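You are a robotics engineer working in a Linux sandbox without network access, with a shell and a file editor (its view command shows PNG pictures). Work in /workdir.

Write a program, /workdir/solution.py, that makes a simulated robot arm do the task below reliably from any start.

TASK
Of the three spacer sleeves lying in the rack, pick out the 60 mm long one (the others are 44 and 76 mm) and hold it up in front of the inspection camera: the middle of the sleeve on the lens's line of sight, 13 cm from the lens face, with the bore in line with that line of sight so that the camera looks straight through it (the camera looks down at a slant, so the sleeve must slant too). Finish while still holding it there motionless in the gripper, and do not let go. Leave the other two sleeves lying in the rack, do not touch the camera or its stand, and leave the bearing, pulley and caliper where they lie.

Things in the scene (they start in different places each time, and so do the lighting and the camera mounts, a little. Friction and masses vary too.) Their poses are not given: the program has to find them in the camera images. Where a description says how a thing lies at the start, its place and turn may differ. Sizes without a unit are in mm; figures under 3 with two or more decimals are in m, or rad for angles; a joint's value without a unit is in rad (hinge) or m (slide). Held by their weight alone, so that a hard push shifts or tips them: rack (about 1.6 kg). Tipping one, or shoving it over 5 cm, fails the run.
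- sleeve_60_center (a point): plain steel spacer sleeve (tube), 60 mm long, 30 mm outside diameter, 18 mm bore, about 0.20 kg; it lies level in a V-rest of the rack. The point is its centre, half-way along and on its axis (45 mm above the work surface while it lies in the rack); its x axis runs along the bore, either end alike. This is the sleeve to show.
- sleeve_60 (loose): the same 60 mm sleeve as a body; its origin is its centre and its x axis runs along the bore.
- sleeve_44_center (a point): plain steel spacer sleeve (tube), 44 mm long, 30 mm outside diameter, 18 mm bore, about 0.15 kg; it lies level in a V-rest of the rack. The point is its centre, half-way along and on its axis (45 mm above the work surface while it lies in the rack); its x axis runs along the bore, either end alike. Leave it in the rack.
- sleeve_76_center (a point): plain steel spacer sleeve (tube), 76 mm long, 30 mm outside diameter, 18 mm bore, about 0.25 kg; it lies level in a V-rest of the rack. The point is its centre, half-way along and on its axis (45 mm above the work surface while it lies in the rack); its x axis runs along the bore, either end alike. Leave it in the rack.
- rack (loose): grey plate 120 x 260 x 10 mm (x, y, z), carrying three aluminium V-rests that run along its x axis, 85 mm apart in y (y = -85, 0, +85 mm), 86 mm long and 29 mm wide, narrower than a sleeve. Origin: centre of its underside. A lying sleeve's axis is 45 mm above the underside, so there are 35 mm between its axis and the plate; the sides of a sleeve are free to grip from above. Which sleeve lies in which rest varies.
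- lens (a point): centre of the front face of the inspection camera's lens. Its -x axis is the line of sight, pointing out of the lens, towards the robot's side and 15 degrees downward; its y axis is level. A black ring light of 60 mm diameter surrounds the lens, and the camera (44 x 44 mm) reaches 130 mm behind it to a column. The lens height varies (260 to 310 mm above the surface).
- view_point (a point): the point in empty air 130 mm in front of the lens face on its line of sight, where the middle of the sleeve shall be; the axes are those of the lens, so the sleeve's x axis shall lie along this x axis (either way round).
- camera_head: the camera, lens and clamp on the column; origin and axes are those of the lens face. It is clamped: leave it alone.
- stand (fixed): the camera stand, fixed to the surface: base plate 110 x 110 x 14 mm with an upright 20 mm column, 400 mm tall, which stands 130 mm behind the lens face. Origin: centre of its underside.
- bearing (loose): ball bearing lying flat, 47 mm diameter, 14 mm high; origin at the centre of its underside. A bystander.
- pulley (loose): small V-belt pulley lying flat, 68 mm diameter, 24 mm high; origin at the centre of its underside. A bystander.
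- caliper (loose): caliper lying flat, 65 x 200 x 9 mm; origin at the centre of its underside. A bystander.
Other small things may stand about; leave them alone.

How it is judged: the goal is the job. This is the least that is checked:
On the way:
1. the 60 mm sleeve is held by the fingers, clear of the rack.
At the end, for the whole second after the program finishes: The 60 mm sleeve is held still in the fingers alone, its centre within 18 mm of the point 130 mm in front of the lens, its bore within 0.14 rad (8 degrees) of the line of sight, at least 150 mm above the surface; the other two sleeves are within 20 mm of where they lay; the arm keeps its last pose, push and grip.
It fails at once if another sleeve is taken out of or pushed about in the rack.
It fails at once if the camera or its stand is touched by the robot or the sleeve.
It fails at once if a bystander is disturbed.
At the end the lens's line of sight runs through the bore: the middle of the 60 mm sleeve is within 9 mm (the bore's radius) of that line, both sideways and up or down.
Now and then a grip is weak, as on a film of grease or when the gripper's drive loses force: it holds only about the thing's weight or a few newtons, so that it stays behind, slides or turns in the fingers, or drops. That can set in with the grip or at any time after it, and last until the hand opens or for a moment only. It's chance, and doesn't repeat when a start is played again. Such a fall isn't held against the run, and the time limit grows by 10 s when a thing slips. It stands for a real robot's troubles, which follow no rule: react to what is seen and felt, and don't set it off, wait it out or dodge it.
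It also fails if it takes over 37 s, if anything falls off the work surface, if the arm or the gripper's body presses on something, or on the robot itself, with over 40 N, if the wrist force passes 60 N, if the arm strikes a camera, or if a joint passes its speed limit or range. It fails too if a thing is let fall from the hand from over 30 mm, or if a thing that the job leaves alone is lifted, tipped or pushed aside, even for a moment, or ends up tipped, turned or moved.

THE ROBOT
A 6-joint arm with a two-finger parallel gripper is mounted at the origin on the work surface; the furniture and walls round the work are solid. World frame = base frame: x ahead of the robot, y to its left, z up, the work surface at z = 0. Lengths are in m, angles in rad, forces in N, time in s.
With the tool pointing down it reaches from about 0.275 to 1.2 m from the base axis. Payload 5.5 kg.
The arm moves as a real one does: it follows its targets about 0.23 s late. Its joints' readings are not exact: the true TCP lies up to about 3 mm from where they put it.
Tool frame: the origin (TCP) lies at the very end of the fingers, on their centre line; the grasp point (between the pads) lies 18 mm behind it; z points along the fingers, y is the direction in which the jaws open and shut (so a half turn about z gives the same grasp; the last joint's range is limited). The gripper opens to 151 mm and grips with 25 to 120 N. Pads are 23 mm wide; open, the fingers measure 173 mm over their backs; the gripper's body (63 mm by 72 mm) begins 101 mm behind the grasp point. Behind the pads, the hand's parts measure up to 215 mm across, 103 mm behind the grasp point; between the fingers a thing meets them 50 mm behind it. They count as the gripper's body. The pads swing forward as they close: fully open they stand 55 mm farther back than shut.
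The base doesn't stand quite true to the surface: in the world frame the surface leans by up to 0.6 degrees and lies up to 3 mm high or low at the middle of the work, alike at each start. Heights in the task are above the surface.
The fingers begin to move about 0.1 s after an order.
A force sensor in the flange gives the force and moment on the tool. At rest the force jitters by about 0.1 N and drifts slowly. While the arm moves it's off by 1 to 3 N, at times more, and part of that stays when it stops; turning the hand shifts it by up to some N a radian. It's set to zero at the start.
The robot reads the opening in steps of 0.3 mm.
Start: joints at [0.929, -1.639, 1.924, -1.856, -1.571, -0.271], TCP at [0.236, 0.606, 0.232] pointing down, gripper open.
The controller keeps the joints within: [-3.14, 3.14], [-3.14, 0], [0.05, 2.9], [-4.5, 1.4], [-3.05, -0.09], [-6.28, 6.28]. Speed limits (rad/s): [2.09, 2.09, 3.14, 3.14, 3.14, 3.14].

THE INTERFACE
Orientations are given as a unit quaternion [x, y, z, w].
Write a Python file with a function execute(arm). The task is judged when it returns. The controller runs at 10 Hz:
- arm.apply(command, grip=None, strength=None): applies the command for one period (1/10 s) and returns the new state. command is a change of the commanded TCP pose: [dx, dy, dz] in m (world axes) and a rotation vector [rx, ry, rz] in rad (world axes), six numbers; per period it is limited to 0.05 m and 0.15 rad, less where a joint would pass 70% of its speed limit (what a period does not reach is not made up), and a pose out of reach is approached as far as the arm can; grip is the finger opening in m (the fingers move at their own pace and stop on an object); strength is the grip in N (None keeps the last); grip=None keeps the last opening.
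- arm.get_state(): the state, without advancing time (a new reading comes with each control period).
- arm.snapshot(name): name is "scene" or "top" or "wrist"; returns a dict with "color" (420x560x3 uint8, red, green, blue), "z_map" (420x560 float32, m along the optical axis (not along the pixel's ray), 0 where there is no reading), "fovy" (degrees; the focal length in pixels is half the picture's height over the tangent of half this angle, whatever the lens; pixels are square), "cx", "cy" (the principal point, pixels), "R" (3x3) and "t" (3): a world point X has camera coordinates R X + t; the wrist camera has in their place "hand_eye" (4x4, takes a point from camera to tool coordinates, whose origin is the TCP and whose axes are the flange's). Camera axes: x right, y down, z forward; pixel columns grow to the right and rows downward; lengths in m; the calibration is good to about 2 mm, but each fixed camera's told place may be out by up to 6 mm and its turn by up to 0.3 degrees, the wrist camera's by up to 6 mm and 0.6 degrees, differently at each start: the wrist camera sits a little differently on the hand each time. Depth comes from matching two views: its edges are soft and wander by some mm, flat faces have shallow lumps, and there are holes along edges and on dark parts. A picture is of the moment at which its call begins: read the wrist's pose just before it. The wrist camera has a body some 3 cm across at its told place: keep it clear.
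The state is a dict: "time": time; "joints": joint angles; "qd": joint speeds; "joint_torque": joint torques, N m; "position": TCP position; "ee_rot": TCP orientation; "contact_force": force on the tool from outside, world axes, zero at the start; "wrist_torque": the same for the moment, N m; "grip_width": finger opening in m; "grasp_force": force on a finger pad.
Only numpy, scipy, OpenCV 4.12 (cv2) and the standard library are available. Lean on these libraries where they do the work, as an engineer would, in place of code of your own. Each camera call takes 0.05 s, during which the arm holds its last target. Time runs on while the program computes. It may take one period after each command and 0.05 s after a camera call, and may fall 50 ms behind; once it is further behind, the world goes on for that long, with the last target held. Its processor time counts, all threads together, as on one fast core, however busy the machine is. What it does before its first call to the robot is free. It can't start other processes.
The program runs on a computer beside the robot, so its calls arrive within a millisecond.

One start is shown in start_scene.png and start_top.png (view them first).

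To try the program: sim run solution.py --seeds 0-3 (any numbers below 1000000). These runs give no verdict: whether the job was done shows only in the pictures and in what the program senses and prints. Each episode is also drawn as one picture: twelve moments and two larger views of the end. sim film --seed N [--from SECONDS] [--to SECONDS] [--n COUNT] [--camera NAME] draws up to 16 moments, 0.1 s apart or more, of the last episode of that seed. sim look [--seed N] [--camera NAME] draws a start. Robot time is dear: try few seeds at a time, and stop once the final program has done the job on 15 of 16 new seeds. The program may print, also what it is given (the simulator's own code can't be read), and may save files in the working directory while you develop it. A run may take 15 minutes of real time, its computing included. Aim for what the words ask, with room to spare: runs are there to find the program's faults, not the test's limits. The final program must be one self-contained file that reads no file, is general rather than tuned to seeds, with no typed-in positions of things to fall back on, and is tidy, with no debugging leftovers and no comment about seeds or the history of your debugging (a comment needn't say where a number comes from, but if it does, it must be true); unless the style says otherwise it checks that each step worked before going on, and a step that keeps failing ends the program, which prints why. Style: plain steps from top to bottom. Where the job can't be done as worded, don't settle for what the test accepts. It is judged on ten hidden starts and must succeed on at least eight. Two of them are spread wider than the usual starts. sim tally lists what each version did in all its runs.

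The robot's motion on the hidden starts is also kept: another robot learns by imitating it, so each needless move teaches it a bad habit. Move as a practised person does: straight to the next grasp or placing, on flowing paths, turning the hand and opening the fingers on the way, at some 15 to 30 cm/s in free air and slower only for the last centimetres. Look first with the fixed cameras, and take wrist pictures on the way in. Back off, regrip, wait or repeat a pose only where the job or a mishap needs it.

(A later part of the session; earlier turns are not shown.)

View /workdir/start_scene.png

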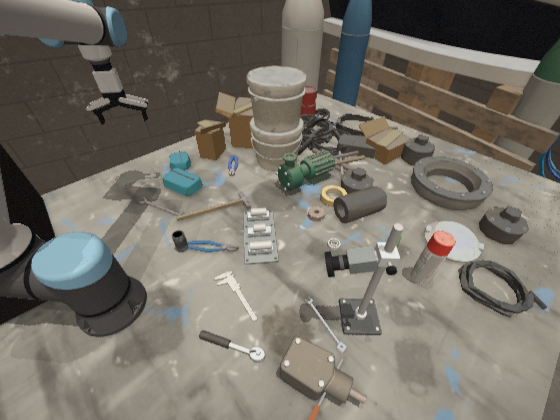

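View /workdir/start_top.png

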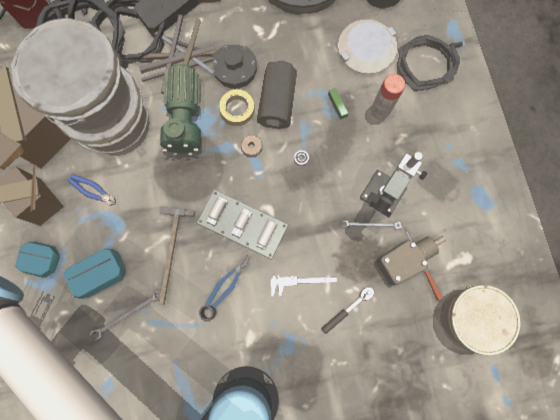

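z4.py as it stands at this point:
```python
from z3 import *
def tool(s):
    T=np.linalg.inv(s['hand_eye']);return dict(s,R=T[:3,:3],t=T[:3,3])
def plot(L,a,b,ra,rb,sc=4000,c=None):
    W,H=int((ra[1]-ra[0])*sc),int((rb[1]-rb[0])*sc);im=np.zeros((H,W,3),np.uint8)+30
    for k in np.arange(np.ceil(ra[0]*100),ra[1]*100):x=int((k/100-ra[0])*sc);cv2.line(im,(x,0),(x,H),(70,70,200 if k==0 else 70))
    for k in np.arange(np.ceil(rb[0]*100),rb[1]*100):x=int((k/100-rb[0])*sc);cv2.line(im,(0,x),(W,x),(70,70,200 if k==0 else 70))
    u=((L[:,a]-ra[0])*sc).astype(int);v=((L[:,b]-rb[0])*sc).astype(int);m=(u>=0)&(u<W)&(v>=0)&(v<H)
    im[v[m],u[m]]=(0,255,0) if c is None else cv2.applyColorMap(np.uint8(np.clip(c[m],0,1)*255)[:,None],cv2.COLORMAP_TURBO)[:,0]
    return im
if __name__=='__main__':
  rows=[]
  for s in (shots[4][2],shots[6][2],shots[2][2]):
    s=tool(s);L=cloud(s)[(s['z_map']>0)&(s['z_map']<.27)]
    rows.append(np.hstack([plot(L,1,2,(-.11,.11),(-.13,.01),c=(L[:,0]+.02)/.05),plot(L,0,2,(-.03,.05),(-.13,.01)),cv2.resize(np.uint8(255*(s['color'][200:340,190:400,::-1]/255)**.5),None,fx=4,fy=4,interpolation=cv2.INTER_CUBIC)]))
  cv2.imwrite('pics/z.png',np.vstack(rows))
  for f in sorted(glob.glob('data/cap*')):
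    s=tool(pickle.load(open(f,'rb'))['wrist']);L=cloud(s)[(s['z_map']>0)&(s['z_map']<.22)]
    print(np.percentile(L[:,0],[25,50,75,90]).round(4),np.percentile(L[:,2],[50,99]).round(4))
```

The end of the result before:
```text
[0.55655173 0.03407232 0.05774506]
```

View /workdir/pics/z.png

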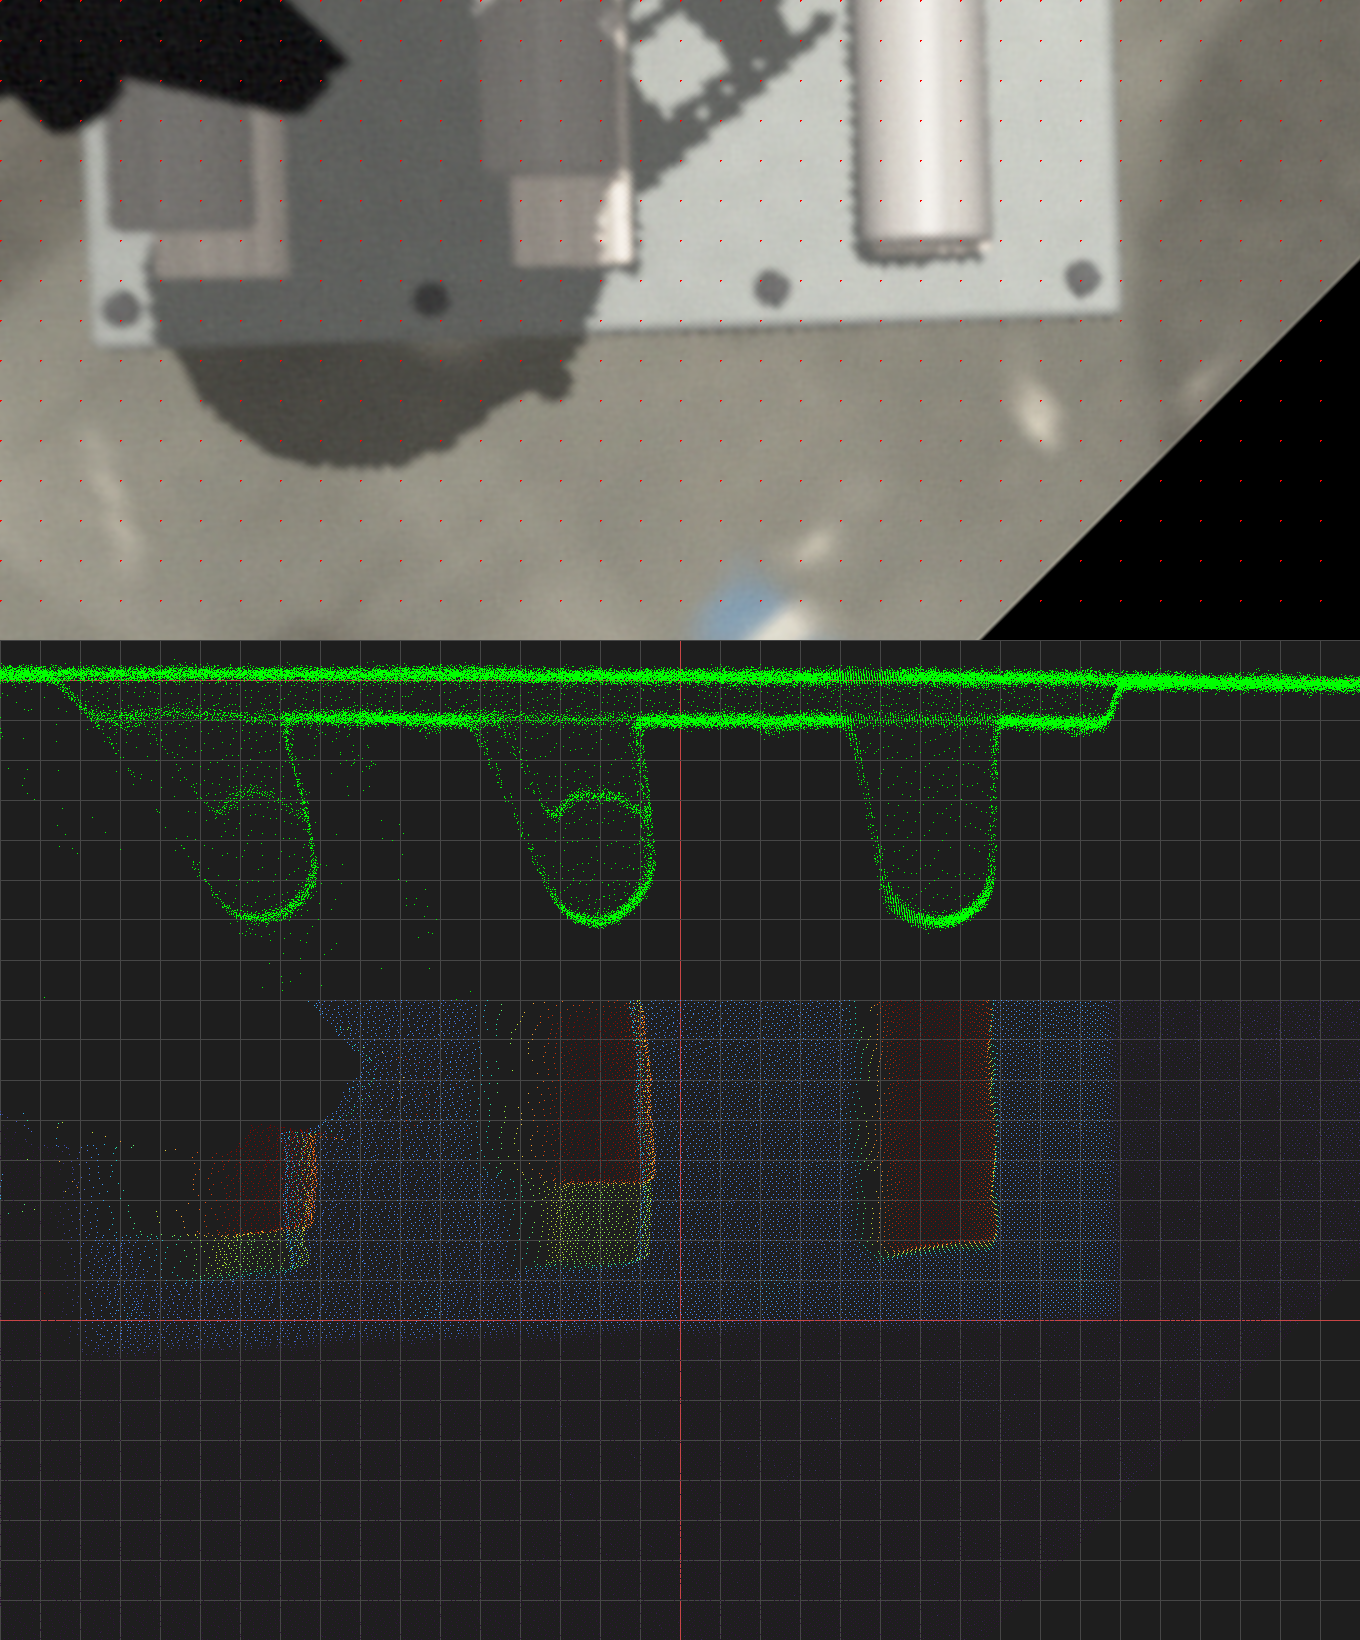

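```bash
cd /workdir; cat > core.py <<'E'
import cv2
import numpy as np
from scipy.ndimage import map_coordinates
from scipy.optimize import least_squares
from scipy.spatial.transform import Rotation

cv2.setNumThreads(1)

SLEEVE_LENGTH = 0.060
SLEEVE_RADIUS = 0.015
RACK_LENGTHS = np.array([0.044, 0.060, 0.076])
REST_Y = np.array([-0.085, 0.0, 0.085])
REST_HEIGHT = 0.045
SLANT = np.radians(15)
VIEW_DISTANCE = 0.130
CELL = 0.004                     # height map resolution
AREA = np.array([[0.15, -0.65], [1.15, 0.65]])   # the part of the bench that is searched


# ---------------------------------------------------------------- geometry

def pose(x=0.0, y=0.0, z=0.0, yaw=0.0, rise=0.0):
    """4x4 pose whose x axis has heading `yaw` and climbs by `rise`."""
    cy, sy, cr, sr = np.cos(yaw), np.sin(yaw), np.cos(rise), np.sin(rise)
    return np.array([[cy * cr, -sy, -cy * sr, x],
                     [sy * cr, cy, -sy * sr, y],
                     [sr, 0.0, cr, z],
                     [0.0, 0.0, 0.0, 1.0]])


def transform(T, points):
    return points @ T[:3, :3].T + T[:3, 3]


def unit(v):
    return v / np.linalg.norm(v, axis=-1, keepdims=True)


def box(T, x, y, z):
    return T, (x / 2, y / 2, z / 2), False


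def cylinder(T, length, diameter):
    """A cylinder along the x axis of T."""
    return T, (length / 2, diameter / 2, diameter / 2), True


class Shape:
    """A union of boxes and cylinders."""

    def __init__(self, solids):
        self.T, self.half, self.round = (np.array(column) for column in zip(*solids))

    def distance_to(self, k, points):
        """Signed distance of each point from its own solid, number k."""
        local = np.einsum("...i,...ij->...j", points - self.T[k, :3, 3], self.T[k, :3, :3])
        x, y, z = np.moveaxis(np.abs(local), -1, 0)
        hx, hy, hz = np.moveaxis(self.half[k], -1, 0)
        a = x - hx
        b = np.where(self.round[k], np.hypot(y, z), y) - hy
        c = np.where(self.round[k], -1.0, z - hz)
        outside = np.sqrt(sum(np.maximum(q, 0) ** 2 for q in (a, b, c)))
        return outside + np.minimum(np.maximum(np.maximum(a, b), c), 0)

    def distances(self, points):
        """Signed distances, one row for each solid."""
        return np.array([self.distance_to(k, points) for k in range(len(self.T))])

    def place(self, k, local):
        """World positions of points given in units of their solid's half sizes."""
        return np.einsum("nij,nj->ni", self.T[k, :3, :3], local * self.half[k]) + self.T[k, :3, 3]

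    def outline(self, eye, spacing=0.005):
        """Short pieces of all edges and silhouettes: solid number, start and end of each."""
        lines = []
        for k, (T, half) in enumerate(zip(self.T, self.half)):
            def along(axis, point):
                line = np.tile(point, (int(2 * half[axis] / spacing) + 2, 1))
                line[:, axis] = np.linspace(-0.9, 0.9, len(line))
                return k, line

            if self.round[k]:
                a = np.linspace(0, 2 * np.pi, int(2 * np.pi * half[1] / spacing) + 4)
                lines += [(k, np.c_[np.full_like(a, end), np.cos(a), np.sin(a)]) for end in (-1, 1)]
                _, y, z = (eye - T[:3, 3]) @ T[:3, :3]
                graze = np.arccos(min(half[1] / np.hypot(y, z), 1.0))
                lines += [along(0, [0.0, np.cos(b), np.sin(b)]) for b in np.arctan2(z, y) + [-graze, graze]]
            else:
                lines += [along(axis, np.roll([0.0, u, v], axis))
                          for axis in range(3) for u in (-1, 1) for v in (-1, 1)]
        return (np.concatenate([np.full(len(line) - 1, k) for k, line in lines]),
                np.concatenate([line[:-1] for _, line in lines]),
                np.concatenate([line[1:] for _, line in lines]))


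# ---------------------------------------------------------------- the things

def lens_pose(x, y, yaw, height):
    return pose(x, y, height, yaw, SLANT)


def stand_shape(params, D=np.array([14,7,32,58,77,40,44,40,130,0,400])):
    D=D/1000
    x, y, yaw, height = params
    lens = lens_pose(*params)
    clamp = lens @ pose(D[8]) @ pose(rise=-SLANT)
    foot = pose(clamp[0, 3], clamp[1, 3], 0.0, yaw)
    return Shape([cylinder(lens @ pose(D[1]), D[0], 0.060),          # ring light
                  cylinder(lens @ pose(0.031), 0.034, D[2]),          # lens barrel
                  box(lens @ pose(D[4]), D[3], 0.044, 0.044),        # camera
                  box(clamp@pose(z=D[9]), D[5], D[6], D[7]),
                  cylinder(foot @ pose(z=D[10]/2, rise=np.pi / 2), D[10], 0.020),
                  box(foot @ pose(z=0.007), 0.110, 0.110, 0.014)])


def rack_shape(params, lengths):
    x, y, yaw, z = params[:4]
    rack = pose(x, y, z, yaw)
    return Shape([cylinder(rack @ pose(shift, rest, REST_HEIGHT), length, 2 * SLEEVE_RADIUS)
                  for shift, rest, length in zip(params[4:], REST_Y, lengths)]
                 + [box(rack @ pose(0, rest, 0.021), 0.086, 0.029, 0.022) for rest in REST_Y]
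                 + [box(rack @ pose(z=0.005), 0.120, 0.260, 0.010)])


# ---------------------------------------------------------------- vision

class View:
    """A picture with depth; T takes camera coordinates to the frame that is worked in."""

    def __init__(self, shot, T):
        self.T, self.color, self.depth = T, shot["color"], shot["z_map"]
        self.focal = self.depth.shape[0] / 2 / np.tan(np.radians(shot["fovy"]) / 2)
        self.centre = np.array([shot["cx"], shot["cy"]])

    def rays(self, pixels):
        xy = (pixels - self.centre) / self.focal
        return np.c_[xy, np.ones(len(xy))] @ self.T[:3, :3].T

    def project(self, points):
        local = (points - self.T[:3, 3]) @ self.T[:3, :3]
        return local[:, :2] / local[:, 2:] * self.focal + self.centre, local[:, 2]

    def cloud(self, step=1, smooth_only=False):
        """The measured points, if wished without those smeared across depth edges."""
        good = self.depth > 0
        if smooth_only:
            jump = cv2.morphologyEx(self.depth, cv2.MORPH_GRADIENT, np.ones((3, 3)))
            good &= jump < 8 * self.depth / self.focal
        v, u = np.array(np.nonzero(good[::step, ::step])) * step
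        return self.rays(np.c_[u, v]) * self.depth[v, u, None] + self.T[:3, 3]

    def match_edges(self, shape, reach):
        """Pair the shape's visible edges with colour edges up to `reach` pixels away.

        Returns solid numbers, points on those solids and the normals of the planes through
        the camera in which the points were seen."""
        eye = self.T[:3, 3]
        k, start, end = shape.outline(eye)
        local = (start + end) / 2
        points = shape.place(k, local)
        pixel, z = self.project(points)
        tangent = self.project(shape.place(k, end))[0] - self.project(shape.place(k, start))[0]
        inside = np.all((pixel > 8) & (pixel < np.array(self.depth.shape[::-1]) - 8), axis=1)
        measured = map_coordinates(self.depth, pixel.T[::-1], order=0)
        probes = points + unit(eye - points) * np.array([0.003, 0.012, 0.03])[:, None, None]
        visible = (inside & ((measured == 0) | (measured > z - 0.02))
                   & (shape.distances(probes).min(axis=(0, 1)) > -0.0004)
                   & (np.linalg.norm(tangent, axis=1) > 0.5))
        k, local, pixel, tangent = k[visible], local[visible], pixel[visible], unit(tangent[visible])

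        across = tangent[:, ::-1] * [1, -1]
        offsets = np.arange(-reach - 0.5, reach + 0.51, 0.125)
        line = np.float32(pixel[:, None] + across[:, None] * offsets[:, None])
        profile = cv2.remap(np.sqrt(np.float32(self.color)), line, None, cv2.INTER_CUBIC)
        contrast = np.linalg.norm(profile[:, 8:] - profile[:, :-8], axis=2)
        best = contrast.argmax(axis=1)
        found = (contrast.max(axis=1) > 0.5) & (best > 0) & (best < contrast.shape[1] - 1)
        edge = pixel + across * offsets[best + 4, None]
        normal = unit(np.cross(self.rays(edge), self.rays(edge + tangent)))
        return k[found], local[found], normal[found]


def fit(view, points, make_shape, params, rounds):
    """Fit a shape to depth points and colour edges.

    Each round is (how far a point may lie from the shape, how many pixels an edge may)."""
    eye = view.T[:3, 3]
    shape = make_shape(params)
    points = points[np.all(np.abs(points - shape.T[:, :3, 3].mean(axis=0)) < 0.25, axis=1)]
    points = points[shape.distances(points).min(axis=0) < 0.025]
    points = points[::len(points) // 1200 + 1]
    for gate, reach in rounds:
        distances = shape.distances(points)
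        near = np.abs(distances.min(axis=0)) < gate
        owner, surface = distances.argmin(axis=0)[near], points[near]
        edges = view.match_edges(shape, reach) if reach else None

        def residuals(p):
            trial = make_shape(p)
            parts = [trial.distance_to(owner, surface) / 0.003, (p - params) / 0.02]
            if edges:
                k, local, normal = edges
                parts.append(np.sum((trial.place(k, local) - eye) * normal, axis=1) / 0.001)
            return np.concatenate(parts)

        params = least_squares(residuals, params, loss="soft_l1", f_scale=0.7, max_nfev=4, x_scale=0.01).x
        shape = make_shape(params)
    return params, np.sum(np.abs(shape.distances(points).min(axis=0)) < 0.004) / max(len(points), 1)


def fixed_view(shot):
    """A fixed camera's view in the bench frame (z = 0 on the surface), and that frame's pose."""
    T = np.eye(4)
    T[:3, :3], T[:3, 3] = shot["R"].T, -shot["R"].T @ shot["t"]
    points = View(shot, T).cloud(step=3)
    points = points[np.all((points[:, :2] > AREA[0]) & (points[:, :2] < AREA[1]), axis=1)]
    terms, plane = np.c_[points[:, :2], np.ones(len(points))], np.zeros(3)
    for gate in (0.025, 0.010, 0.006, 0.005, 0.005):
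        flat = np.abs(points[:, 2] - terms @ plane) < gate
        plane = np.linalg.lstsq(terms[flat], points[flat, 2], rcond=None)[0]
    bench = pose(z=plane[2])
    bench[:3, :3] = Rotation.from_rotvec([plane[1], -plane[0], 0]).as_matrix()
    return View(shot, np.linalg.inv(bench) @ T), bench


def height_map(points):
    """Highest point in each cell; rows run along y and columns along x."""
    size = np.round((AREA[1] - AREA[0]) / CELL).astype(int)
    cell = np.round((points[:, :2] - AREA[0]) / CELL).astype(int)
    inside = np.all((cell >= 0) & (cell < size), axis=1)
    heights = np.zeros(size[::-1], np.float32)
    np.maximum.at(heights, tuple(cell[inside].T[::-1]), np.float32(points[inside, 2]))
    return heights


def spot_rack(points):
    """Rough x, y and yaw of the rack, by matching its relief against the height map."""
    heights = cv2.pyrDown(np.minimum(height_map(points), 0.09))
    x, y = np.meshgrid(np.arange(-8, 9) * 2 * CELL, np.arange(-17, 18) * 2 * CELL)
    ridges = (np.abs(x) < 0.032) & (np.abs(y[..., None] - REST_Y).min(axis=2) < SLEEVE_RADIUS)
    relief = cv2.GaussianBlur(np.float32(0.01 + 0.045 * ridges), (3, 3), 0)
    middle, side = (np.array(heights.shape[::-1]) - 1) / 2, max(heights.shape)
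    matches = []
    for degrees in range(-90, 90, 5):
        turn = cv2.getRotationMatrix2D(middle, degrees, 1)
        turn[:, 2] += side / 2 - middle
        error, _, corner, _ = cv2.minMaxLoc(
            cv2.matchTemplate(cv2.warpAffine(heights, turn, (side, side)), relief, cv2.TM_SQDIFF))
        cell = cv2.invertAffineTransform(turn) @ [corner[0] + 8, corner[1] + 17, 1]
        matches.append((error, *(AREA[0] + 2 * CELL * cell), np.radians(degrees)))
    print(sorted(matches)[0][0], [m[0] for m in sorted(matches) if np.hypot(m[1]-min(matches)[1],m[2]-min(matches)[2])>.1][:1])
    return np.array(min(matches)[1:])


def sleeve_lengths(points, rack):
    """The length of the sleeve in each rest, by how much of each rises above its rest."""
    x, y, z = transform(np.linalg.inv(pose(rack[0], rack[1], 0, rack[2])), points).T
    top = (np.abs(x) < 0.055) & (z > 0.044) & (z < 0.075)
    spread = [np.std(x[top & (np.abs(y - rest) < 0.02)]) for rest in REST_Y]
    print('len',np.round(np.array(spread)*12**.5*1000,1))
    return RACK_LENGTHS[np.argsort(np.argsort(spread))]


def spot_stand(points):
    """Rough x, y, yaw and height of the lens: a slim thing, high up, with a column at one end."""
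    points = points[points[:, 2] > 0.26]
    tall = cv2.dilate(np.uint8(height_map(points) > 0), np.ones((3, 3)))
    count, labels = cv2.connectedComponents(tall)
    label = map_coordinates(labels, ((points[:, :2] - AREA[0]) / CELL).T[::-1], order=0)
    for blob in (points[label == i] for i in range(1, count)):
        if len(blob) < 200 or not 0.36 < blob[:, 2].max() < 0.43:
            continue
        width, length = sorted(cv2.minAreaRect(np.float32(blob[:, :2]))[1])
        column = np.median(blob[blob[:, 2] > blob[:, 2].max() - 0.015, :2], axis=0)
        reach = np.linalg.norm(blob[:, :2] - column, axis=1)
        if width < 0.11 and 0.12 < length < 0.20 and reach.max() > 0.10:
            back = unit(column - blob[reach > 0.07, :2].mean(axis=0))
            height = np.median(blob[(reach > 0.04) & (reach < 0.07), 2]) - 0.042
            return np.array([*(column - 0.126 * back), np.arctan2(back[1], back[0]), height])
    raise Failure("the inspection camera was not found")
E
cat > t1.py <<'E'
from core import *
import pickle,glob,time,sys
np.set_printoptions(precision=1,suppress=True,linewidth=150)
def draw(v,shape,r=55,sc=5):
    k,a,b=shape.outline(v.T[:3,3]);kk,loc,n=v.match_edges(shape,2)
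    p=v.project(shape.place(kk,loc))[0];c=np.clip(((p.max(0)+p.min(0))/2).astype(int),r,[560-r,420-r])
    im=cv2.resize(v.color[c[1]-r:c[1]+r,c[0]-r:c[0]+r,::-1],None,fx=sc,fy=sc,interpolation=cv2.INTER_CUBIC)
    for q in (p-c+r+.5)*sc: cv2.circle(im,tuple(q.astype(int)),1,(0,0,255),-1)
    return im
U=np.array([1e3,1e3,57.3,1e3,1e3,1e3,1e3])
if __name__=='__main__':
  rows=[]
  for f in sorted(glob.glob('data/cap*')):
    d=pickle.load(open(f,'rb'));t0=time.process_time()
    V=[fixed_view(d[n])[0] for n in('top','scene')]
    P=V[0].cloud();r=spot_rack(P);L=sleeve_lengths(P,r);s=spot_stand(P);print(time.process_time()-t0)
    row=[];res=[]
    for v in V:
        P=v.cloud(smooth_only=True);R=[(.02,0),(.01,0),(.006,2.5),(.006,1.5),(.006,1.5)]
        a,q=fit(v,P,lambda p:rack_shape(p,L),np.r_[r,0,0,0,0],R);b,q2=fit(v,P,stand_shape,s,R)
        vp=(lens_pose(*b)@pose(-.13))[:3,3]
        print(a*U,round(q,2),b*U[:4],round(q2,2),'rel',(vp-[a[0],a[1],0])*1e3)
        row+=[draw(v,rack_shape(a,L),r=50),draw(v,stand_shape(b),r=62,sc=4)[:,:][np.r_[0:496,0:4]]]
    print('init',r*U[:3],s*U[:4],time.process_time()-t0);rows.append(np.hstack(row))
  cv2.imwrite('pics/z.png',np.vstack(rows[:4]))
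E
OMP_NUM_THREADS=1 python3 t1.py
```

View /workdir/pics/z.png

```text
0.031199902296066284 [0.11998684704303741]
len [75.  58.6 37.3]
0.24797252200000008
[469.1  57.5  20.   -0.3  -4.5  -0.3  -2.3] 0.49 [ 521.7 -220.1  -34.6  307.9] 0.57 rel [ -50.7 -206.3  274.2]
[453.4  55.8  20.7  -1.   11.4  17.   16.8] 0.61 [ 523.3 -216.5  -34.8  309. ] 0.7 rel [ -33.3 -200.7  275.4]
init [467.3  56.4  20. ] [ 520.9 -216.7  -35.5  305. ] 0.940514827
0.030241459608078003 [0.11628362536430359]
len [53.8 45.1 68.8]
0.1274286200000001
[544.9   3.7 -26.   -1.2   0.9  -0.7   1.6] 0.49 [ 541.2 -193.6  -34.   265.1] 0.49 rel [-107.7 -127.   231.4]
[539.7   4.3 -26.   -0.2   2.9   0.3   2.9] 0.6 [ 538.1 -194.8  -33.9  267. ] 0.64 rel [-105.9 -129.1  233.3]
init [547.4   4.3 -25. ] [ 540.3 -194.2  -33.3  262.9] 0.586365668
0.03444764018058777 [0.1179979145526886]
len [72.2 42.9 63.3]
0.85193853
[640.2 -24.9   0.1   0.9   1.3  -2.1  -1.9] 0.5 [ 632.1 -211.9  -26.9  286.9] 0.42 rel [-120.1 -130.1  253.2]
[633.4 -16.2   0.5  -0.1   1.   -0.8   0.5] 0.59 [ 628.1 -207.1  -27.8  286.7] 0.63 rel [-116.4 -132.3  253. ]
init [634. -22.   0.] [ 630.8 -213.   -26.2  285.1] 1.308324834
0.0298042893409729 [0.12189171463251114]
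len [44.7 68.3 63. ]
0.1649972860000002
[482.4 -18.5  15.    0.   -5.2  -2.4  -2.8] 0.5 [ 590.7 -176.5  -28.2  284.3] 0.44 rel [ -2.4 -98.7 250.7]
[469.7 -30.3  16.7  -0.3  14.4  19.2   8.8] 0.65 [ 592.4 -178.9  -28.3  282.3] 0.6 rel [ 12.1 -89.  248.6]
init [480.3 -17.4  15. ] [ 589.4 -179.2  -27.6  280.9] 0.7791406680000001
```

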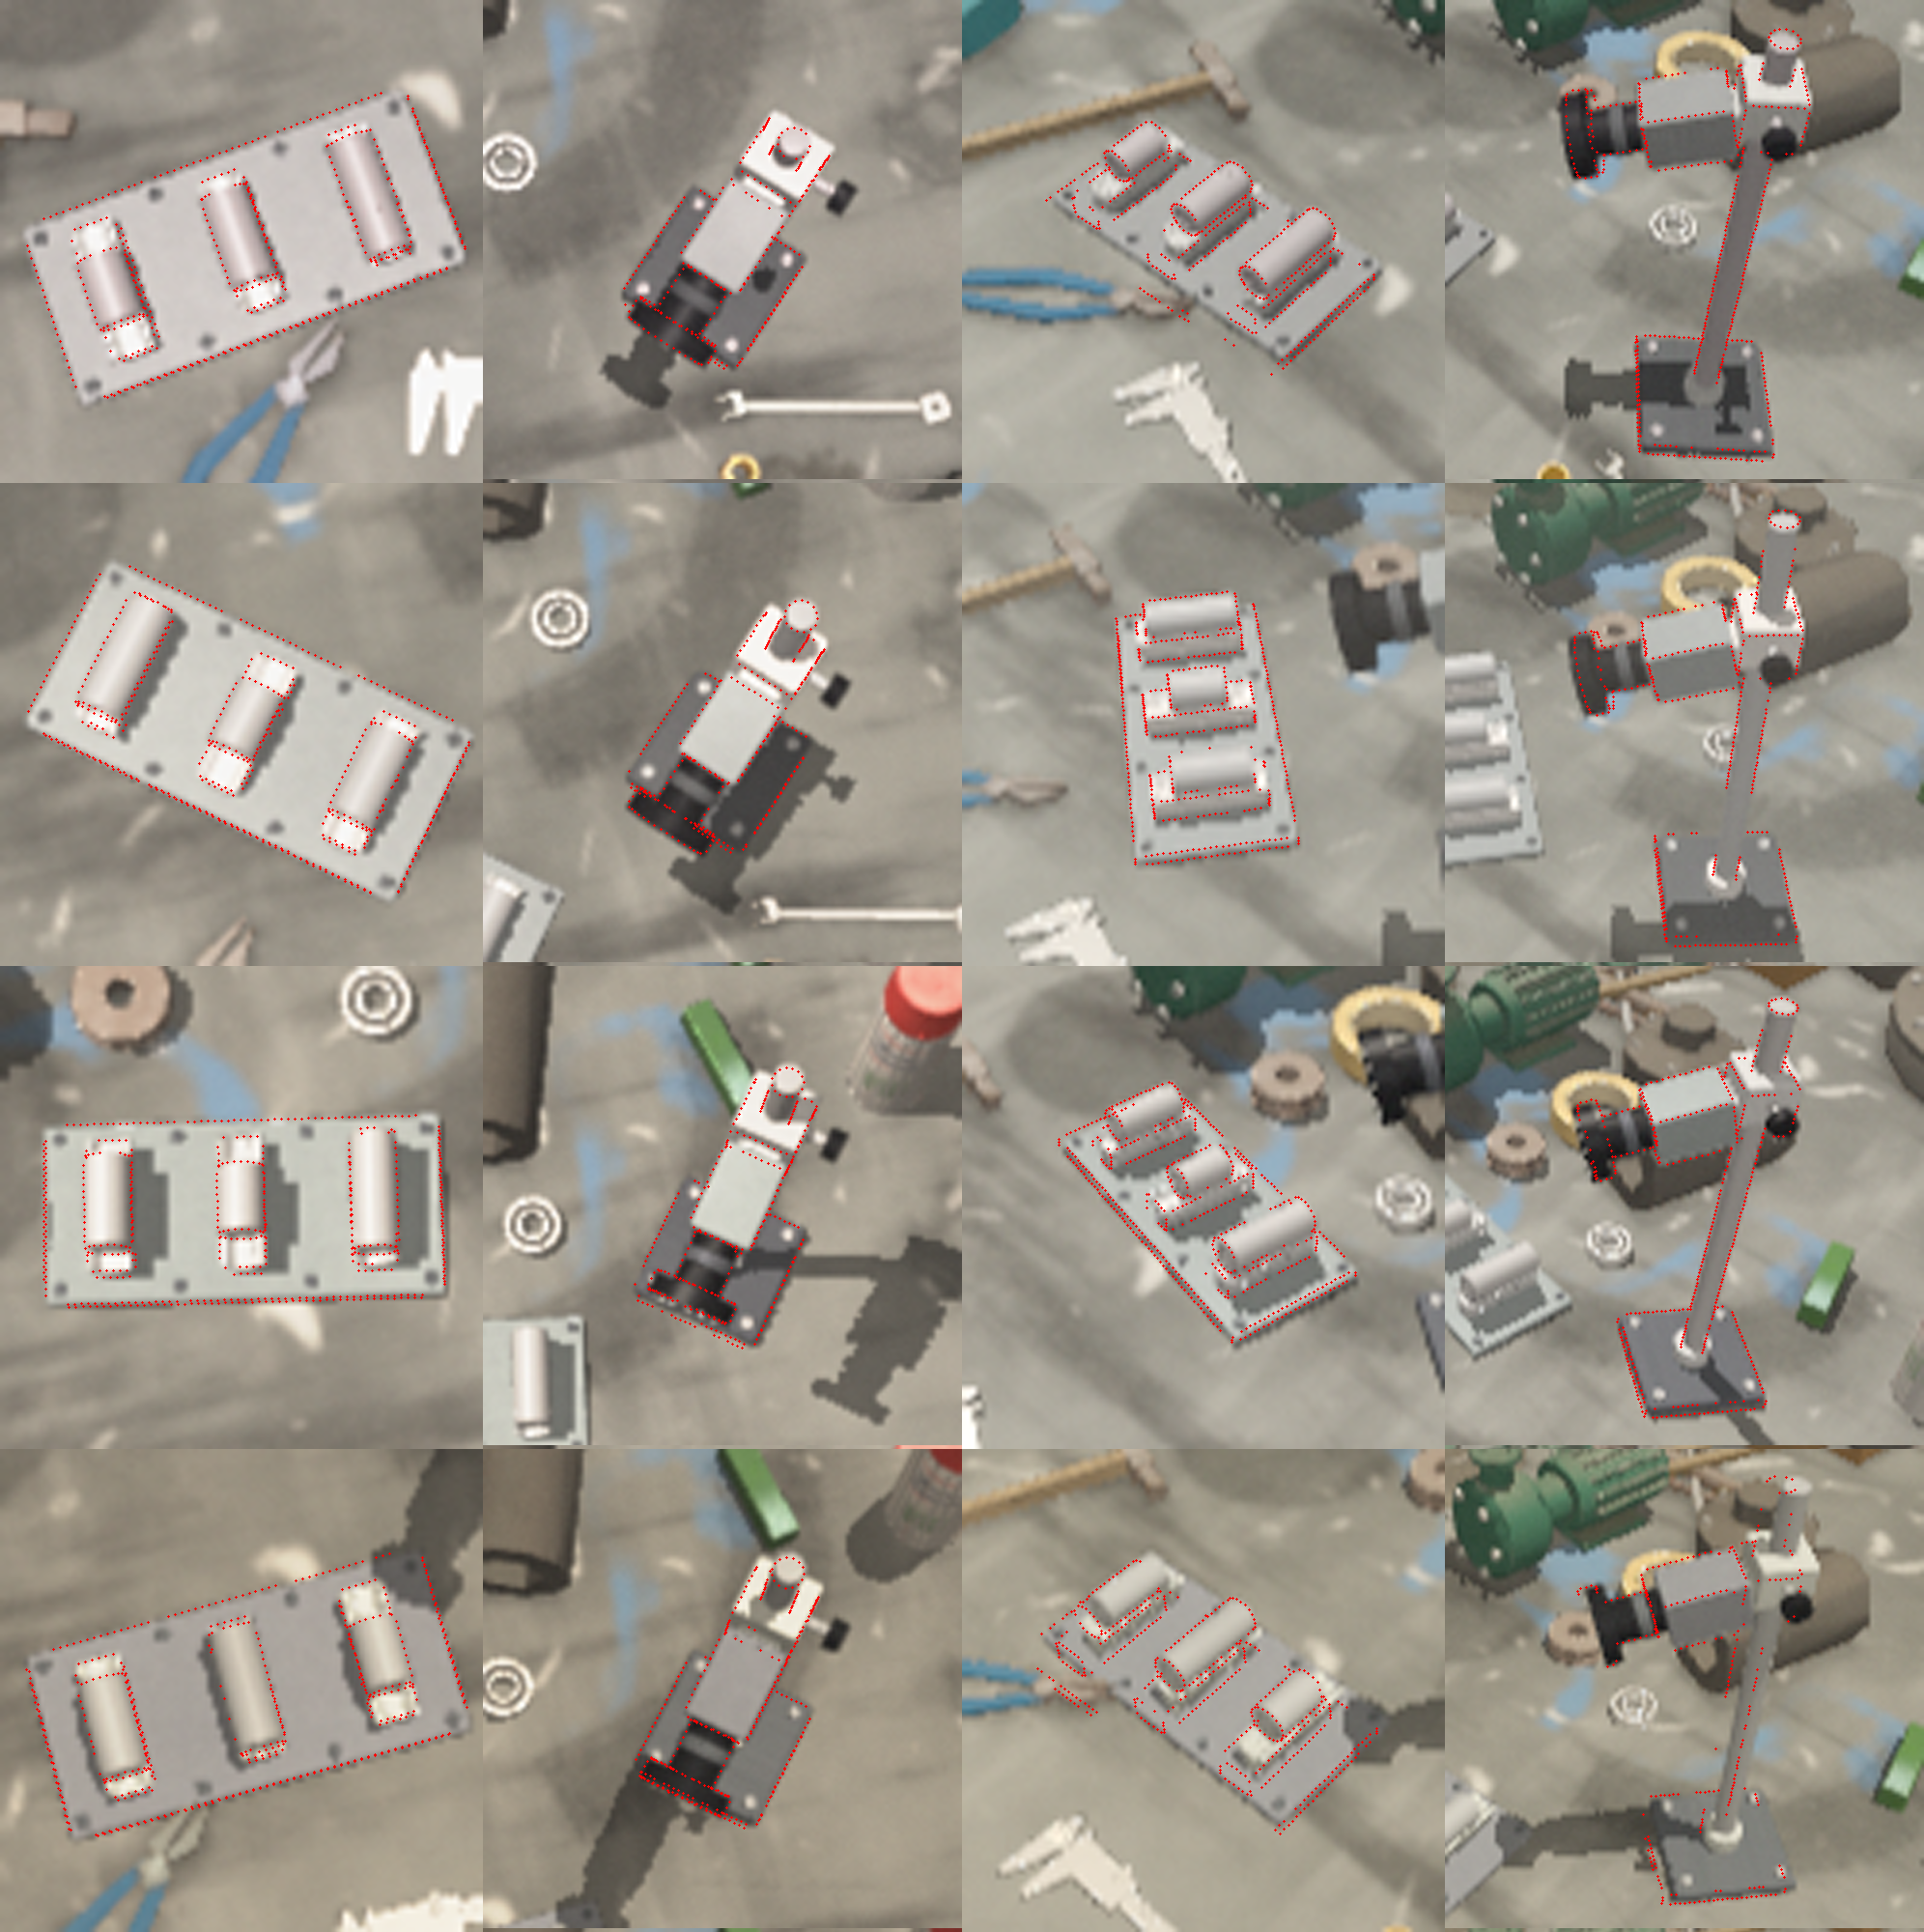

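```bash
cd /workdir; cat > t2.py <<'E'
from t1 import *
from z4 import shots
def Tst(st):
    T=np.eye(4);T[:3,:3]=Rotation.from_quat(st['ee_rot']).as_matrix();T[:3,3]=st['position'];return T
def se3(p):
    T=np.eye(4);T[:3,:3]=Rotation.from_rotvec(p[3:]).as_matrix();T[:3,3]=p[:3];return T
# joint: hand-eye(6), bench(3), stand(4), rack(3), dims(11), shifts(3)
S=[(t,Tst(st),s) for t,st,s in shots if t in('r0','r1','r2','h0','h1','h2','h3')]
L=[.06,.044,.076]
D0=np.array([14,7,32,58,77,40,44,40,130,0,400.])
x=np.r_[np.zeros(9),.541,-.1936,-.593,.266,.543,.004,-.454,D0/1000,0,0,0]
def cams(x): return [np.linalg.inv(se3(np.r_[0,0,x[6],x[7],x[8],0]))@T@se3(x[:6])@s['hand_eye'] for t,T,s in S]
def shp(x):
    a=stand_shape(x[9:13],x[16:27]*1000);b=rack_shape(np.r_[x[13:16],0,x[27:30]],L)
    for n in('T','half','round'): setattr(a,n,np.concatenate([getattr(a,n),getattr(b,n)]))
    return a
for it,(gate,reach) in enumerate([(.012,0),(.008,0),(.005,4),(.004,3),(.003,2),(.003,1.5),(.003,1.5)]):
    sh=shp(x);C=[]
    for (t,T,s),c in zip(S,cams(x)):
        v=View(s,c);P=v.cloud(step=3,smooth_only=True);d=sh.distances(P);m=(abs(d.min(0))<gate)&(P[:,2]>.006)
        tb=P[(abs(P[:,2])<gate+.002)&(d.min(0)>.02)][::30];ci=np.linalg.inv(c)
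        e=v.match_edges(sh,reach or 1)
        C.append((d.argmin(0)[m],transform(ci,P[m]),transform(ci,tb),e[0],e[1],e[2]@c[:3,:3]))
    def res(y):
        sh=shp(y);o=[(y-x)/.05]
        for (k,P,tb,ek,el,en),c in zip(C,cams(y)):
            o+=[sh.distance_to(k,transform(c,P))/.0015,transform(c,tb)[:,2]/.003]
            if reach:o.append(np.sum(transform(np.linalg.inv(c),sh.place(ek,el))*en,1)/.0005)
        return np.concatenate(o)
    x=least_squares(res,x,loss='soft_l1',max_nfev=6,x_scale=.01).x
    print(x[:3]*1e3,x[3:6]*573,x[6]*1e3,x[7:9]*573,x[9:13]*U[:4],x[13:16]*U[:3],x[16:]*1e3)
sh=stand_shape(x[9:13],x[16:27]*1000)
cv2.imwrite('pics/z.png',np.hstack([draw(View(s,c),sh,r=125,sc=2) for (t,T,s),c in list(zip(S,cams(x)))[3:]]))
print('view',(lens_pose(*x[9:13])@pose(-.13))[:3,3]*1e3-np.r_[x[13:15],0]*1e3)
s=shots[4][2];P=View(s,se3(x[:6])@s['hand_eye']).cloud();P=P[(P[:,2]<-.08)]
h,e=np.histogram(P[:,0]*1e3,np.arange(-25,25,.5));print([(a+.25,b) for a,b in zip(e.tolist(),h.tolist()) if b>500])
P=View(s,se3(x[:6])@s['hand_eye']).cloud();P=P[(abs(P[:,2]+.03)<.012)&(abs(P[:,0])<.006)];print(np.median(P[P[:,1]>0,1])*1e3,np.median(P[P[:,1]<0,1])*1e3)
E
OMP_NUM_THREADS=1 python3 t2.py
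```

View /workdir/pics/z.png

```text
[ 6.4 -1.8 -0. ] [-6.2  0.2 -0.1] 4.32288987528713 [0.5 3.8] [ 543.8 -197.4  -33.5  269.2] [542.5   3.9 -26.4] [ 15.2  -2.4  34.8  61.5  73.1  50.7 140.8  44.2 125.8   9.2 399.6   3.8   1.9   1.8]
[ 6.5 -2.2  1.2] [-6.2  0.5 -1.4] 2.40349184503773 [0.5 3.1] [ 543.4 -196.3  -33.7  268.7] [541.6   4.3 -26.1] [ 13.7  -1.   34.6  60.5  73.4  41.9 140.8  42.2 126.5   5.2 399.6   3.1   1.7   2.3]
[ 5.8 -3.3  1.8] [-6.1  0.7 -2.5] 1.486386029465313 [0.5 2.9] [ 543.6 -195.2  -33.7  268.7] [540.4   5.5 -25.6] [ 12.6  -1.2  34.5  60.8  72.8  41.7 140.2  38.7 126.1   6.6 399.5   2.6   1.1   3.2]
[ 5.7 -3.4  1.9] [-6.1  0.5 -2.3] 1.594530972763327 [0.5 3.1] [ 543.4 -195.1  -33.7  268.7] [540.2   5.6 -25.5] [ 12.5  -1.3  34.4  61.   72.9  41.9 139.4  36.1 126.1   7.9 399.5   2.6   1.1   3. ]
[ 5.7 -3.4  2.1] [-6.1  0.3 -2.4] 1.477511015903675 [0.6 3.2] [ 543.4 -195.1  -33.6  268.7] [540.1   5.5 -25.5] [ 12.3  -1.2  34.4  60.7  72.9  42.1 139.8  34.9 126.1   8.6 399.6   2.6   0.9   3.1]
[ 5.8 -3.3  2.3] [-6.   0.  -2.5] 1.50751953601706 [0.6 3.4] [ 543.4 -195.3  -33.6  268.8] [540.1   5.5 -25.4] [ 12.2  -1.3  34.4  60.5  72.8  41.9 139.3  35.  126.    8.6 399.6   2.5   0.9   3.2]
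[ 5.8 -3.3  2.3] [-6.  -0.1 -2.5] 1.5436621462342444 [0.6 3.5] [ 543.5 -195.4  -33.6  268.8] [540.1   5.4 -25.4] [ 12.3  -1.3  34.5  60.2  72.6  41.7 138.7  35.  125.9   8.6 399.6   2.5   0.8   3.2]
view [-101.3 -131.5  235.1]
[(15.25, 964), (15.75, 1636), (16.25, 1290), (19.25, 1004), (19.75, 1132), (20.25, 538), (22.25, 858), (22.75, 3184), (23.25, 5674), (23.75, 4824), (24.25, 2184)]
33.79441006194719 -36.40042540479052
```

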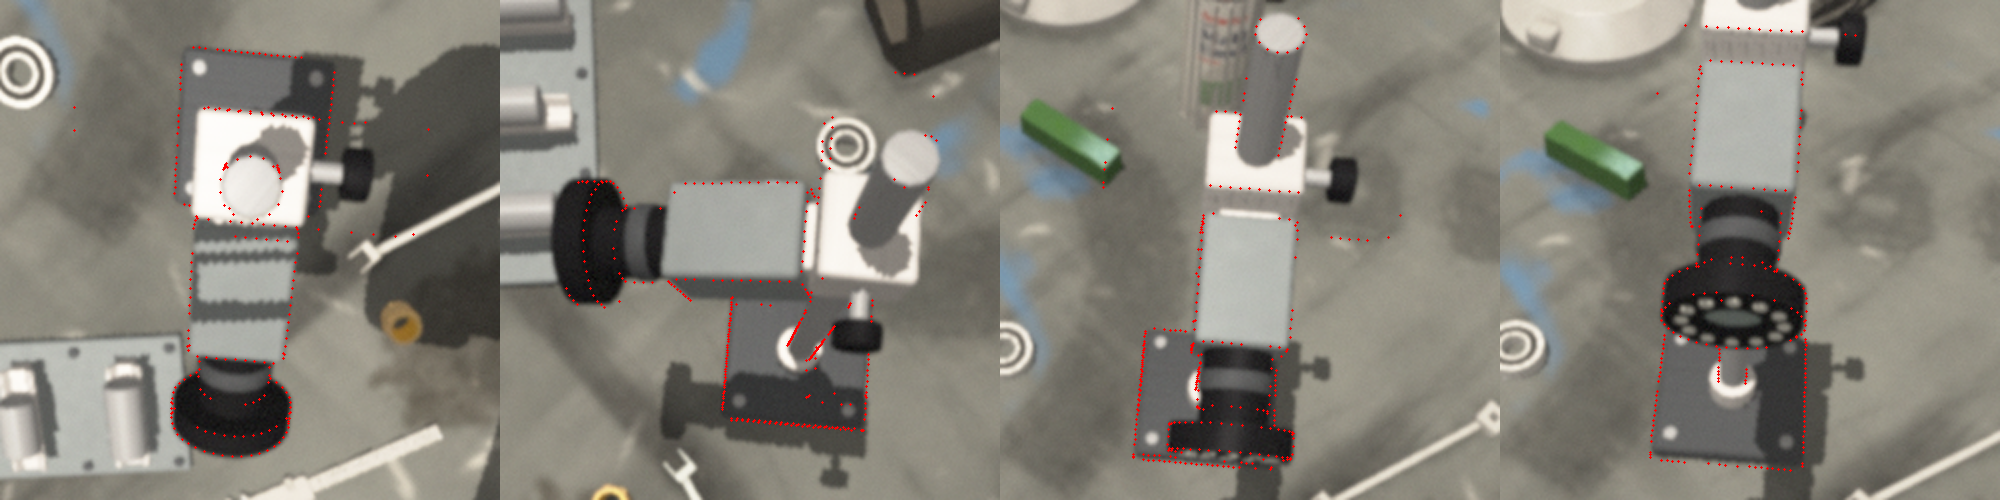

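```bash
cd /workdir; python3 - <<'E'
import re
s=open('core.py').read()
a=s.index('def stand_shape');b=s.index('def rack_shape')
s=s[:a]+'''def stand_shape(params):
    x, y, yaw, height = params
    lens, foot = lens_pose(*params), pose(x, y, 0.0, yaw) @ pose(0.130)
    return Shape([cylinder(lens @ pose(0.007), 0.012, 0.060),                       # ring light
                  cylinder(lens @ pose(0.032), 0.038, 0.034),                       # lens barrel
                  box(lens @ pose(0.081), 0.060, 0.044, 0.044),                     # camera
                  box(foot @ pose(z=height + 0.038), 0.042, 0.044, 0.046),          # clamp
                  cylinder(foot @ pose(z=0.200, rise=np.pi / 2), 0.400, 0.020),     # column
                  box(foot @ pose(z=0.007), 0.110, 0.110, 0.014)])                  # base plate


'''+s[b:]
s=s.replace("column - 0.126","column - 0.130").replace("- 0.042\n","- 0.043\n")
open('core.py','w').write(s)
E
cat > t3.py <<'E'
from t1 import *
d=pickle.load(open(sorted(glob.glob('data/cap*'))[0],'rb'))
ims=[]
for n in('top','scene'):
  v=fixed_view(d[n])[0];P=v.cloud(smooth_only=True)
  if n=='top':s=spot_stand(v.cloud())
  b,_=fit(v,P,stand_shape,s,[(.02,0),(.01,0),(.006,2.5),(.006,1.5),(.006,1.5)]);ims.append(draw(v,stand_shape(b),r=45,sc=11))
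  k,l,_=v.match_edges(stand_shape(b),2);print(np.bincount(k),np.bincount(stand_shape(b).outline(v.T[:3,3])[0]))
cv2.imwrite('pics/z.png',np.hstack(ims))
E
python3 t3.py
```

View /workdir/pics/z.png

```text
[46 37 49 72 20 81] [ 86  64 124 112 192 196]
[ 40  34  73  61 138 129] [ 86  64 124 112 192 196]
```

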